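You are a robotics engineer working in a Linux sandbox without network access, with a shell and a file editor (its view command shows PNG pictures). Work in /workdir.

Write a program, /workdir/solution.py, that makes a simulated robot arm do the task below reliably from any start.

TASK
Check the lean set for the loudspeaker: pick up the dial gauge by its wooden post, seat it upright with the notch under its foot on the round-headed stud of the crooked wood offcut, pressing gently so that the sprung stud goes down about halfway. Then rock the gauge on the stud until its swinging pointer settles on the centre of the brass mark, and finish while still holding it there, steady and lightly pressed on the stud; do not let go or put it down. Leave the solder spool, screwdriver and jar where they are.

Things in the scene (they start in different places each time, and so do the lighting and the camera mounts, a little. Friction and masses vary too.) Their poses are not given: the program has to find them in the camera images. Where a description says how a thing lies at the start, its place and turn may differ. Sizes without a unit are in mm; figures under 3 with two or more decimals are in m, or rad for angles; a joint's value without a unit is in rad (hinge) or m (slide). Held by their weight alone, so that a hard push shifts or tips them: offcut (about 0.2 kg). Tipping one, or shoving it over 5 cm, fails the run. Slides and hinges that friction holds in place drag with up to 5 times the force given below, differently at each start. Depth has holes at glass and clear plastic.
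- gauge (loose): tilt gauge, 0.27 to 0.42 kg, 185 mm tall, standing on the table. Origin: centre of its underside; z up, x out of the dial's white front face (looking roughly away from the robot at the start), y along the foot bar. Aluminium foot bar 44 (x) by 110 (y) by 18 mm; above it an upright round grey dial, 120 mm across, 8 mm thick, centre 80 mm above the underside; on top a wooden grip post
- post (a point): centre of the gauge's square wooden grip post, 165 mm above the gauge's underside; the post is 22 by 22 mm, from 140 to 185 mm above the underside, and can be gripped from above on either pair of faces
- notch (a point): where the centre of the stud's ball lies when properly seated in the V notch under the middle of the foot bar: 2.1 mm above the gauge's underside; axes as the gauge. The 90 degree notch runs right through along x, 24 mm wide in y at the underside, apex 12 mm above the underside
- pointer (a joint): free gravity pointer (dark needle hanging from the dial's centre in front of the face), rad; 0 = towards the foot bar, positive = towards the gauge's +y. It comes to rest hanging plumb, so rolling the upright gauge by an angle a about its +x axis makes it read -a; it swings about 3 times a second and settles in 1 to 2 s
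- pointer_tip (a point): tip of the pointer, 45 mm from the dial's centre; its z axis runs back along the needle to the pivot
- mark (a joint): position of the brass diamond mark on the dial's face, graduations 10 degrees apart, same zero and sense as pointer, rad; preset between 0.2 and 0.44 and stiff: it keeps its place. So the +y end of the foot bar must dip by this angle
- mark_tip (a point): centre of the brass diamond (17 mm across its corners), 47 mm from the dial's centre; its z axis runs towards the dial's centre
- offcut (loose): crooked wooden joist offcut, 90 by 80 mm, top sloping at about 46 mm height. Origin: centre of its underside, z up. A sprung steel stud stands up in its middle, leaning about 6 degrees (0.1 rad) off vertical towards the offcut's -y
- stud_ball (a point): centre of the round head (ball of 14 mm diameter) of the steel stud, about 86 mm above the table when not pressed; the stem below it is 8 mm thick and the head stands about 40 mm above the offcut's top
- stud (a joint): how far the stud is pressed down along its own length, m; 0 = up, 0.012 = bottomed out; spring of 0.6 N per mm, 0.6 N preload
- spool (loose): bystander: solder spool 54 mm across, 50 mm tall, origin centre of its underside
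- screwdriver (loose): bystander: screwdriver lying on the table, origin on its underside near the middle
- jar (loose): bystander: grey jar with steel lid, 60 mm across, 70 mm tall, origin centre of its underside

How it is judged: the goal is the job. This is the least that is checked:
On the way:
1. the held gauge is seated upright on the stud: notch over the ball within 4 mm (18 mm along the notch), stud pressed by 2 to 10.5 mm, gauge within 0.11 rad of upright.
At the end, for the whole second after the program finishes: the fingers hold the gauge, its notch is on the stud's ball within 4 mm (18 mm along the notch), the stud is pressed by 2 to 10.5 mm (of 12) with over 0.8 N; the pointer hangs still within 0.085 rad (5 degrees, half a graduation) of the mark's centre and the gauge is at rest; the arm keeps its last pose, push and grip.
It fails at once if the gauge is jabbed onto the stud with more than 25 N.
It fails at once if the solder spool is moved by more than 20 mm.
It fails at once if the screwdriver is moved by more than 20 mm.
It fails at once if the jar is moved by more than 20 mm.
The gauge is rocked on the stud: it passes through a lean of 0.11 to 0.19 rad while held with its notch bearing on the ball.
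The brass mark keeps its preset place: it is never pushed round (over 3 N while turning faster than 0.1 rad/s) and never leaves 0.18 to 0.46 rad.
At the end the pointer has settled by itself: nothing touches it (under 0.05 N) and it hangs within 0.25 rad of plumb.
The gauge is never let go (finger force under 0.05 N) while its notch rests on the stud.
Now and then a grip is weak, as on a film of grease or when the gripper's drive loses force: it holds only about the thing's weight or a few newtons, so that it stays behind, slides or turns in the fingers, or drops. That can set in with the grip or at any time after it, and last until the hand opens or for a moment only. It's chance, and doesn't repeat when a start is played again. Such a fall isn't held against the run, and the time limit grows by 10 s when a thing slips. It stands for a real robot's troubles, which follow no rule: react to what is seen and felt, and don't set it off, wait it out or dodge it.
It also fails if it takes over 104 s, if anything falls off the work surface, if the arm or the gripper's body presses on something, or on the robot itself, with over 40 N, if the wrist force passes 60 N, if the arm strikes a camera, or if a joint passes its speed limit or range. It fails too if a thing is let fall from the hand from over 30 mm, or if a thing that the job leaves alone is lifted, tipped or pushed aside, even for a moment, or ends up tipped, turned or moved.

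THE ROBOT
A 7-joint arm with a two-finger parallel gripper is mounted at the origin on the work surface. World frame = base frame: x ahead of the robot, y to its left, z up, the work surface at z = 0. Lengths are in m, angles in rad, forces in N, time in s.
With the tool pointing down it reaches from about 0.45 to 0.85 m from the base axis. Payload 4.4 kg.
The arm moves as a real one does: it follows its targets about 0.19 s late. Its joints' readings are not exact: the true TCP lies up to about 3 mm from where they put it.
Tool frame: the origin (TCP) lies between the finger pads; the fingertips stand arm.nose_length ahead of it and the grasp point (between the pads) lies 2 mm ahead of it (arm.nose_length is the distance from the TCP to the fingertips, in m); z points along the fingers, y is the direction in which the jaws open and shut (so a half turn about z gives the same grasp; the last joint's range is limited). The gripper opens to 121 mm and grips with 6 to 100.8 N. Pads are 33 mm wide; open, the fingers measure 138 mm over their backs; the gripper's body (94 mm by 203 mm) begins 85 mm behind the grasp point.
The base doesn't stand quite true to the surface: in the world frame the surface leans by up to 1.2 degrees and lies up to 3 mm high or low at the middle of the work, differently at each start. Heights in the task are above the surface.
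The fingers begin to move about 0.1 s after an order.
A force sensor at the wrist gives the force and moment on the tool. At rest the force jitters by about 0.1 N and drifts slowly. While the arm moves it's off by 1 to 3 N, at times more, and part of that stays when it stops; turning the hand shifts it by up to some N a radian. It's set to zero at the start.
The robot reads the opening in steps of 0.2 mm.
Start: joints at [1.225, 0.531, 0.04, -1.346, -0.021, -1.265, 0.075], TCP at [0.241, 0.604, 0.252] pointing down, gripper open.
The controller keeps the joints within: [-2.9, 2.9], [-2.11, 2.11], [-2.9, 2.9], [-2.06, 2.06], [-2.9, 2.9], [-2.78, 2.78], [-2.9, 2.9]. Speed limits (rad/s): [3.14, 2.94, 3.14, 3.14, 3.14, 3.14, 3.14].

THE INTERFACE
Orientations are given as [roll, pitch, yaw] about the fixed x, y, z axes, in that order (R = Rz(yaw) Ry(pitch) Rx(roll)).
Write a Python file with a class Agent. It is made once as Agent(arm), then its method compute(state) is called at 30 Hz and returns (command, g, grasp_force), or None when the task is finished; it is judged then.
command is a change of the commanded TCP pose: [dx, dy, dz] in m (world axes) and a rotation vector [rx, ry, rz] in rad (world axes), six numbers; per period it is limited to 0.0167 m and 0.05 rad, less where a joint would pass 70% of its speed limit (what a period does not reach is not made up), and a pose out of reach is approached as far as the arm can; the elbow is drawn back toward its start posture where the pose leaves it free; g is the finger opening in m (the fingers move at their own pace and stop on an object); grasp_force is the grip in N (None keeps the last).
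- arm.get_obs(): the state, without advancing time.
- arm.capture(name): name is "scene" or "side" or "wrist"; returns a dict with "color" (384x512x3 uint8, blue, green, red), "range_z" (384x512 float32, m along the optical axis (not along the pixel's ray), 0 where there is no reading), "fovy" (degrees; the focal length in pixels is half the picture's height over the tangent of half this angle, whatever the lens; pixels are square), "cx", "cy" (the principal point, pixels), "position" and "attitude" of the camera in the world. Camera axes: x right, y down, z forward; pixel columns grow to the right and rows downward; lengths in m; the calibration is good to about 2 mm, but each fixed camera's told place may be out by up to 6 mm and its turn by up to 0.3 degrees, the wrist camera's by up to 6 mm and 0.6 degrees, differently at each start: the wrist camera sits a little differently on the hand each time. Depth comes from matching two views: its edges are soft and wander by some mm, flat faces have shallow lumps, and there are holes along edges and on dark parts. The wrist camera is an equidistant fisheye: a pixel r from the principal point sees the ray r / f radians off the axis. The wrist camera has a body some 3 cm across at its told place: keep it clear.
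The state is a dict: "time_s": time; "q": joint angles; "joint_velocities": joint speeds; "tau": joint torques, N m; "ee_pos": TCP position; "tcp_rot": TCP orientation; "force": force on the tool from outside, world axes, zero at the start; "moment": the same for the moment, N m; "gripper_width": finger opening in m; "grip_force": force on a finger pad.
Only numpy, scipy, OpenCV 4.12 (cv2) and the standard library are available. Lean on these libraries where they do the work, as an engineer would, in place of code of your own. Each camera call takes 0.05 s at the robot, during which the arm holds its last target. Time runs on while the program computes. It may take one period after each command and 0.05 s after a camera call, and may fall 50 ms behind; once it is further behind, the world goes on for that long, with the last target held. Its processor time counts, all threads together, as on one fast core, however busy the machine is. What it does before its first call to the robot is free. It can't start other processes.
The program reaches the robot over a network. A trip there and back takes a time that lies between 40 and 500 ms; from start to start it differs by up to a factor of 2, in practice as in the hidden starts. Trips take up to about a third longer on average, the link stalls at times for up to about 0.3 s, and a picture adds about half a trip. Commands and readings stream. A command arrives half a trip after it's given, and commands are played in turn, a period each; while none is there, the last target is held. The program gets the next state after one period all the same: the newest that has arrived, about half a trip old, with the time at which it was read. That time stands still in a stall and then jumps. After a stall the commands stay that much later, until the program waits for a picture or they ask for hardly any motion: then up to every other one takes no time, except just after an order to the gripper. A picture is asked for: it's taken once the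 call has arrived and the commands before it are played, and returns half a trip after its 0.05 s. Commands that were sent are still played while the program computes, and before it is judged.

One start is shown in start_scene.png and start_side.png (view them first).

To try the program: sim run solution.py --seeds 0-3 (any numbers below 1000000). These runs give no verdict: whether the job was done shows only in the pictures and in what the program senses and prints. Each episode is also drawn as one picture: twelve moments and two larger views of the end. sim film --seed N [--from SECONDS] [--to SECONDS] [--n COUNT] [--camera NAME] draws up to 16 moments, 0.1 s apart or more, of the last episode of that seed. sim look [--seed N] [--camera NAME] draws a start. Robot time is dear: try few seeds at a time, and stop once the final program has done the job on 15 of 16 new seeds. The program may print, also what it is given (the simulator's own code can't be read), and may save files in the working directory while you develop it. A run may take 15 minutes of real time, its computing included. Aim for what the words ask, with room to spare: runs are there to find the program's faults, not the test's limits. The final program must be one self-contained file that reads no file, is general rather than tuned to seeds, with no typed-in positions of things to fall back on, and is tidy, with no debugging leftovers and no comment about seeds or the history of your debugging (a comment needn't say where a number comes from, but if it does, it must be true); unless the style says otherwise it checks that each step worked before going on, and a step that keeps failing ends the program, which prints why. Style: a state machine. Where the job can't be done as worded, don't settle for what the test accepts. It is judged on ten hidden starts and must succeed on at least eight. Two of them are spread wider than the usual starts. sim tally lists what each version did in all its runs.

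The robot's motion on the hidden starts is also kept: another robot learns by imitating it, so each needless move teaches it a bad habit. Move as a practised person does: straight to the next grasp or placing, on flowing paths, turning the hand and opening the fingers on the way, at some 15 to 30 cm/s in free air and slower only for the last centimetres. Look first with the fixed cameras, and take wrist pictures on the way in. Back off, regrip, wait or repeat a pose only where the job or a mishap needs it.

View /workdir/start_scene.png

View /workdir/start_side.png

```bash
cd /workdir; ls -la; sim --help; sim run --help; sim look --help; sim film --help; nproc; python3 -V
```

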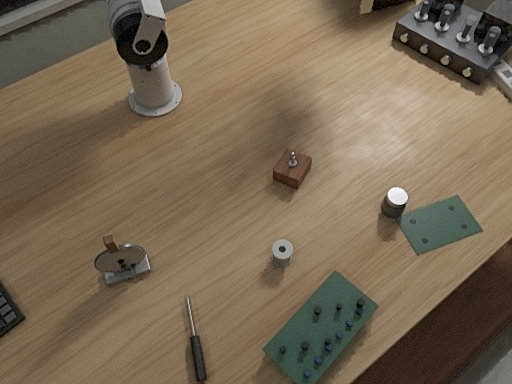

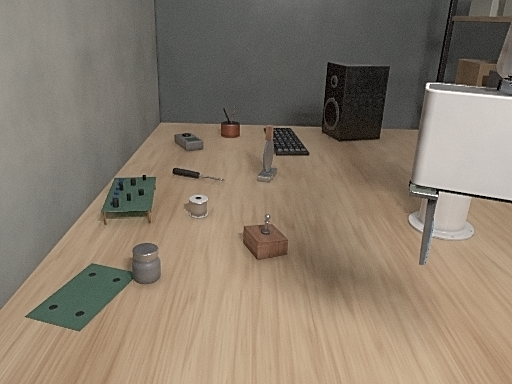

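```text
total 560
drwxr-xr-x  3 agent agent   4096 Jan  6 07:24 .
drwxr-xr-x 23 root  root    4096 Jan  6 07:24 ..
drwxr-xr-x  2 agent agent   4096 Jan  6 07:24 pics
-rw-r--r--  1 agent agent 274678 Jan  1  1970 start_scene.png
-rw-r--r--  1 agent agent 280065 Jan  1  1970 start_side.png
usage: sim [-h] {run,look,film,tally} ...

positional arguments:
  {run,look,film,tally}

options:
  -h, --help            show this help message and exit
usage: sim run [-h] [--seeds SEEDS] [--film] program

positional arguments:
  program

options:
  -h, --help     show this help message and exit
  --seeds SEEDS
  --film
usage: sim look [-h] [--seed SEED] [--camera CAMERA]

options:
  -h, --help       show this help message and exit
  --seed SEED
  --camera CAMERA
usage: sim film [-h] [--seed SEED] [--from START] [--to STOP] [--n N]
                [--camera CAMERA]

options:
  -h, --help       show this help message and exit
  --seed SEED
  --from START
  --to STOP
  --n N
  --camera CAMERA
4
Python 3.13.15
```

```bash
cd /workdir; mkdir -p d; cat > probe.py <<'E'
import numpy as np, pickle, time, os
class Agent:
    def __init__(s, arm):
        s.arm=arm
        print([a for a in dir(arm) if not a.startswith('_')], arm.nose_length)
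    def compute(s, st):
        d={n:s.arm.capture(n) for n in ('scene','side','wrist')}
        d['st']=st
        print(st, s.arm.get_obs()['time_s'])
        for n in ('scene','side','wrist'): print(n,{k:v for k,v in d[n].items() if k not in('color','range_z')})
        i=0
        while os.path.exists(f'd/p{i}.pkl'): i+=1
        pickle.dump(d,open(f'd/p{i}.pkl','wb'))
        return None
E
sim run probe.py --seeds 0-5; ls d pics; sim tally
```

```text
seed 0: ran (3.17 s)
  peaks (forces smoothed over 0.04 s; joint_speed as a share of its limit): {'wrist_N': 0.03, 'joint_speed': 0.0}
  printed:
    ['IKError', 'capture', 'get_obs', 'nose_length'] 0.014
    {'time_s': 0.0, 'q': array([ 1.22530028,  0.53188865,  0.04037555, -1.34647769, -0.02126774,
           -1.26500398,  0.07540608]), 'joint_velocities': array([-1.59847208e-03, -5.72480172e-04, -1.33288525e-03, -8.08184214e-05,
            6.88831990e-04,  2.23752833e-03,  2.07974930e-04]), 'tau': array([-1.39750410e-01, -4.68069434e+01, -2.26110422e+00,  1.66021478e+01,
           -1.05340435e+00, -7.51779437e-02,  5.95125816e-03]), 'ee_pos': array([0.24075963, 0.60339989, 0.25176864]), 'tcp_rot': array([-3.14149475e+00,  1.36614802e-03,  1.19112796e+00]), 'force': array([0., 0., 0.]), 'moment': array([-0.00315005, -0.00203757, -0.00473817]), 'grip_force': 0.0, 'gripper_width': 0.121176} 1.6583
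    scene {'fovy': 45.20111535550635, 'cx': 252.27933001467179, 'cy': 184.05306380007187, 'position': array([ 1.02405908, -0.37631305,  1.13522731]), 'attitude': array([-2.58320275, -0.01029771,  0.90575296])}
    side {'fovy': 47.318116575169206, 'cx': 249.37714445235406, 'cy': 186.3205883417971, 'position': array([0.5355719 , 1.08829225, 0.51467394]), 'attitude': array([-1.92396446, -0.01940049, -3.12474281])}
    wrist {'fovy': 59.20236557180543, 'cx': 256.6896394341325, 'cy': 192.79820314985412, 'position': array([0.27183266, 0.66568193, 0.45014181]), 'attitude': array([ 2.92456767e+00,  6.05213945e-04, -3.79701379e-01])}
seed 1: ran (3.64 s)
  peaks (forces smoothed over 0.04 s; joint_speed as a share of its limit): {'wrist_N': 0.03, 'joint_speed': 0.0}
  printed:
    ['IKError', 'capture', 'get_obs', 'nose_length'] 0.014
    {'time_s': 0.0, 'q': array([ 1.22532281,  0.53188246,  0.04037543, -1.34583186, -0.02125822,
           -1.26500798,  0.0753985 ]), 'joint_velocities': array([-1.37941078e-03,  4.23831347e-05,  2.14965397e-03,  9.64067660e-04,
            1.11480058e-03,  2.14676529e-03,  7.35346325e-04]), 'tau': array([-7.77670959e-01, -4.61131110e+01, -2.40999581e+00,  1.82266718e+01,
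           -1.10122180e+00,  6.88197001e-04,  5.65040862e-03]), 'ee_pos': array([0.24084243, 0.60369954, 0.25201843]), 'tcp_rot': array([-3.14144134e+00,  7.20478989e-04,  1.19114194e+00]), 'force': array([0., 0., 0.]), 'moment': array([ 0.00467568, -0.01069773,  0.00316503]), 'grip_force': 0.0, 'gripper_width': 0.121176} 2.125
    scene {'fovy': 45.20111535550635, 'cx': 252.27933001467179, 'cy': 184.05306380007187, 'position': array([ 1.04457368, -0.3838662 ,  1.09074365]), 'attitude': array([-2.54937017,  0.00522975,  0.87605893])}
    side {'fovy': 47.318116575169206, 'cx': 249.37714445235406, 'cy': 186.3205883417971, 'position': array([0.54347463, 1.10884796, 0.51313224]), 'attitude': array([-1.92098762,  0.00425023,  3.13952585])}
    wrist {'fovy': 59.20236557180543, 'cx': 256.6896394341325, 'cy': 192.79820314985412, 'position': array([0.27188774, 0.66586163, 0.45044884]), 'attitude': array([ 2.92523811e+00,  6.62005157e-04, -3.79693967e-01])}
seed 2: ran (2.9 s)
  peaks (forces smoothed over 0.04 s; joint_speed as a share of its limit): {'wrist_N': 0.02, 'joint_speed': 0.0}
  printed:
    ['IKError', 'capture', 'get_obs', 'nose_length'] 0.014
    {'time_s': 0.0, 'q': array([ 1.22530507,  0.53189542,  0.04037129, -1.34582833, -0.02127215,
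           -1.26498794,  0.07540111]), 'joint_velocities': array([ 0.00093444,  0.00064652,  0.00091314, -0.00077025,  0.00056327,
            0.00015318,  0.00017425]), 'tau': array([ 1.40202858e-02, -4.69728907e+01, -2.23049075e+00,  1.80197175e+01,
           -1.03874280e+00, -8.82646696e-02, -1.18100196e-03]), 'ee_pos': array([0.24086248, 0.60370098, 0.25201224]), 'tcp_rot': array([-3.14145536e+00,  7.08840759e-04,  1.19112213e+00]), 'force': array([0., 0., 0.]), 'moment': array([ 0.00117755,  0.00614337, -0.00334591]), 'grip_force': 0.0, 'gripper_width': 0.121176} 1.45
    scene {'fovy': 45.20111535550635, 'cx': 252.27933001467179, 'cy': 184.05306380007187, 'position': array([ 1.03901537, -0.37304731,  1.11865439]), 'attitude': array([-2.58686969e+00, -2.09559681e-03,  9.12849043e-01])}
    side {'fovy': 47.318116575169206, 'cx': 249.37714445235406, 'cy': 186.3205883417971, 'position': array([0.52933465, 1.10467759, 0.55073679]), 'attitude': array([-1.94985052e+00, -4.22021101e-04, -3.11528112e+00])}
    wrist {'fovy': 59.20236557180543, 'cx': 256.6896394341325, 'cy': 192.79820314985412, 'position': array([0.2719242 , 0.66586012, 0.45043988]), 'attitude': array([ 2.92524307e+00,  6.50268203e-04, -3.79719718e-01])}
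seed 3: ran (2.88 s)
  peaks (forces smoothed over 0.04 s; joint_speed as a share of its limit): {'wrist_N': 0.03, 'joint_speed': 0.0}
  printed:
    ['IKError', 'capture', 'get_obs', 'nose_length'] 0.014
    {'time_s': 0.0, 'q': array([ 1.22527777,  0.5318925 ,  0.04035681, -1.34647828, -0.02127512,
           -1.26499377,  0.07540204]), 'joint_velocities': array([ 0.00024866,  0.00103224, -0.00024879, -0.00062421,  0.00022988,
           -0.00053331,  0.00021951]), 'tau': array([ 8.47007533e-01, -4.68711043e+01, -1.87091987e+00,  1.65768081e+01,
           -9.66009325e-01, -7.56749121e-02,  7.65528975e-03]), 'ee_pos': array([0.24078625, 0.60339169, 0.25176726]), 'tcp_rot': array([-3.14151066e+00,  1.35954443e-03,  1.19109557e+00]), 'force': array([0., 0., 0.]), 'moment': array([-0.00311187, -0.00432605, -0.00661529]), 'grip_force': 0.0, 'gripper_width': 0.121176} 1.425
    scene {'fovy': 45.20111535550635, 'cx': 252.27933001467179, 'cy': 184.05306380007187, 'position': array([ 1.01981958, -0.37942168,  1.12931537]), 'attitude': array([-2.60034786, -0.01294069,  0.90842536])}
    side {'fovy': 47.318116575169206, 'cx': 249.37714445235406, 'cy': 186.3205883417971, 'position': array([0.504974  , 1.11491992, 0.50423941]), 'attitude': array([-1.89345345,  0.01114514, -3.12649597])}
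    wrist {'fovy': 59.20236557180543, 'cx': 256.6896394341325, 'cy': 192.79820314985412, 'position': array([0.27186487, 0.66566896, 0.45014094]), 'attitude': array([ 2.92457034e+00,  5.86104213e-04, -3.79735044e-01])}
seed 4: ran (3.3 s)
  peaks (forces smoothed over 0.04 s; joint_speed as a share of its limit): {'wrist_N': 0.02, 'joint_speed': 0.0}
  printed:
    ['IKError', 'capture', 'get_obs', 'nose_length'] 0.014
    {'time_s': 0.0, 'q': array([ 1.2253168 ,  0.53188195,  0.04037368, -1.34648152, -0.02126202,
           -1.26501044,  0.07539397]), 'joint_velocities': array([-5.12121799e-04, -5.58080250e-04, -6.53296997e-04,  2.38058517e-04,
            5.19853902e-04, -2.36817817e-04,  1.18430601e-06]), 'tau': array([-5.32019060e-01, -4.60934115e+01, -2.31347660e+00,  1.67695871e+01,
           -1.08624863e+00,  8.34387943e-03, -2.96104471e-03]), 'ee_pos': array([0.2407475 , 0.60340011, 0.25177135]), 'tcp_rot': array([-3.14149076e+00,  1.37008424e-03,  1.19115334e+00]), 'force': array([0., 0., 0.]), 'moment': array([ 0.01228735, -0.00882529,  0.01319521]), 'grip_force': 0.0, 'gripper_width': 0.121176} 1.7917
    scene {'fovy': 45.20111535550635, 'cx': 252.27933001467179, 'cy': 184.05306380007187, 'position': array([ 1.05295907, -0.34388813,  1.12204991]), 'attitude': array([-2.55862365,  0.01680927,  0.9187647 ])}
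    side {'fovy': 47.318116575169206, 'cx': 249.37714445235406, 'cy': 186.3205883417971, 'position': array([0.55682513, 1.08301105, 0.52808976]), 'attitude': array([-1.92662221, -0.01839918,  3.11797002])}
    wrist {'fovy': 59.20236557180543, 'cx': 256.6896394341325, 'cy': 192.79820314985412, 'position': array([0.27182838, 0.66567461, 0.45014168]), 'attitude': array([ 2.92455689e+00,  6.08670726e-04, -3.79689232e-01])}
seed 5: ran (2.95 s)
  peaks (forces smoothed over 0.04 s; joint_speed as a share of its limit): {'wrist_N': 0.05, 'joint_speed': 0.0}
  printed:
    ['IKError', 'capture', 'get_obs', 'nose_length'] 0.014
    {'time_s': 0.0, 'q': array([ 1.22530772,  0.53189229,  0.04037257, -1.34583451, -0.02126346,
           -1.26499718,  0.07539277]), 'joint_velocities': array([-7.96738041e-04, -1.19212200e-03,  5.19632756e-04, -9.62194973e-05,
            1.04089248e-03, -1.19327432e-03, -1.20949980e-03]), 'tau': array([-1.86774351e-01, -4.70500979e+01, -2.32147019e+00,  1.79932168e+01,
           -1.06212026e+00, -9.81633414e-02,  8.68432536e-03]), 'ee_pos': array([0.24085541, 0.60369684, 0.25201144]), 'tcp_rot': array([-3.14144747e+00,  7.21741688e-04,  1.19113175e+00]), 'force': array([0., 0., 0.]), 'moment': array([-0.00103842,  0.00277953,  0.00445561]), 'grip_force': 0.0, 'gripper_width': 0.121176} 1.4833
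    scene {'fovy': 45.20111535550635, 'cx': 252.27933001467179, 'cy': 184.05306380007187, 'position': array([ 1.0304005 , -0.39508635,  1.11489843]), 'attitude': array([-2.57486926, -0.02249784,  0.89928635])}
    side {'fovy': 47.318116575169206, 'cx': 249.37714445235406, 'cy': 186.3205883417971, 'position': array([0.51819007, 1.09589053, 0.53764341]), 'attitude': array([-1.92432652,  0.0249979 , -3.13460408])}
    wrist {'fovy': 59.20236557180543, 'cx': 256.6896394341325, 'cy': 192.79820314985412, 'position': array([0.27191366, 0.6658652 , 0.45044085]), 'attitude': array([ 2.92524320e+00,  6.54364183e-04, -3.79712360e-01])}
6 run
d:
p0.pkl
p1.pkl
p2.pkl
p3.pkl
p4.pkl
p5.pkl

pics:
version 1, probe.py: 6 runs, on seeds 0-5; peak wrist force 0 N, highest fall 0 mm, largest shift of a thing to be left alone 0 mm
The program as it stands hasn't run.
```

```bash
cd /workdir; cat > v.py <<'E'
import pickle, numpy as np, cv2
rows=[]
for i in range(6):
    d=pickle.load(open(f'd/p{i}.pkl','rb'))
    rows.append(np.hstack([d[n]['color'] for n in('scene','side','wrist')]))
cv2.imwrite('d/a.png',np.vstack(rows[:3]));cv2.imwrite('d/b.png',np.vstack(rows[3:]))
from scipy.spatial.transform import Rotation as R
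def cloud(c,fish=False):
    f=192/np.tan(np.radians(c['fovy'])/2)
    u,v=np.meshgrid(np.arange(512),np.arange(384))
    x=(u-c['cx'])/f;y=(v-c['cy'])/f
    if fish:
        r=np.hypot(x,y)+1e-9;x=x*np.tan(r)/r;y=y*np.tan(r)/r
    z=c['range_z'];P=np.dstack([x*z,y*z,z])
    return P@R.from_euler('xyz',c['attitude']).as_matrix().T+c['position']
rows=[]
for i in range(3):
    d=pickle.load(open(f'd/p{i}.pkl','rb'))
    r=[]
    for n in('scene','side','wrist'):
        P=cloud(d[n],n=='wrist');h=cv2.applyColorMap(np.clip((P[...,2]+.02)/.22*255,0,255).astype('u1'),cv2.COLORMAP_TURBO);h[d[n]['range_z']==0]=0;r.append(h)
    rows.append(np.hstack(r))
cv2.imwrite('d/c.png',np.vstack(rows))
E
python3 v.py
```

View /workdir/d/a.png

View /workdir/d/b.png

View /workdir/d/c.png

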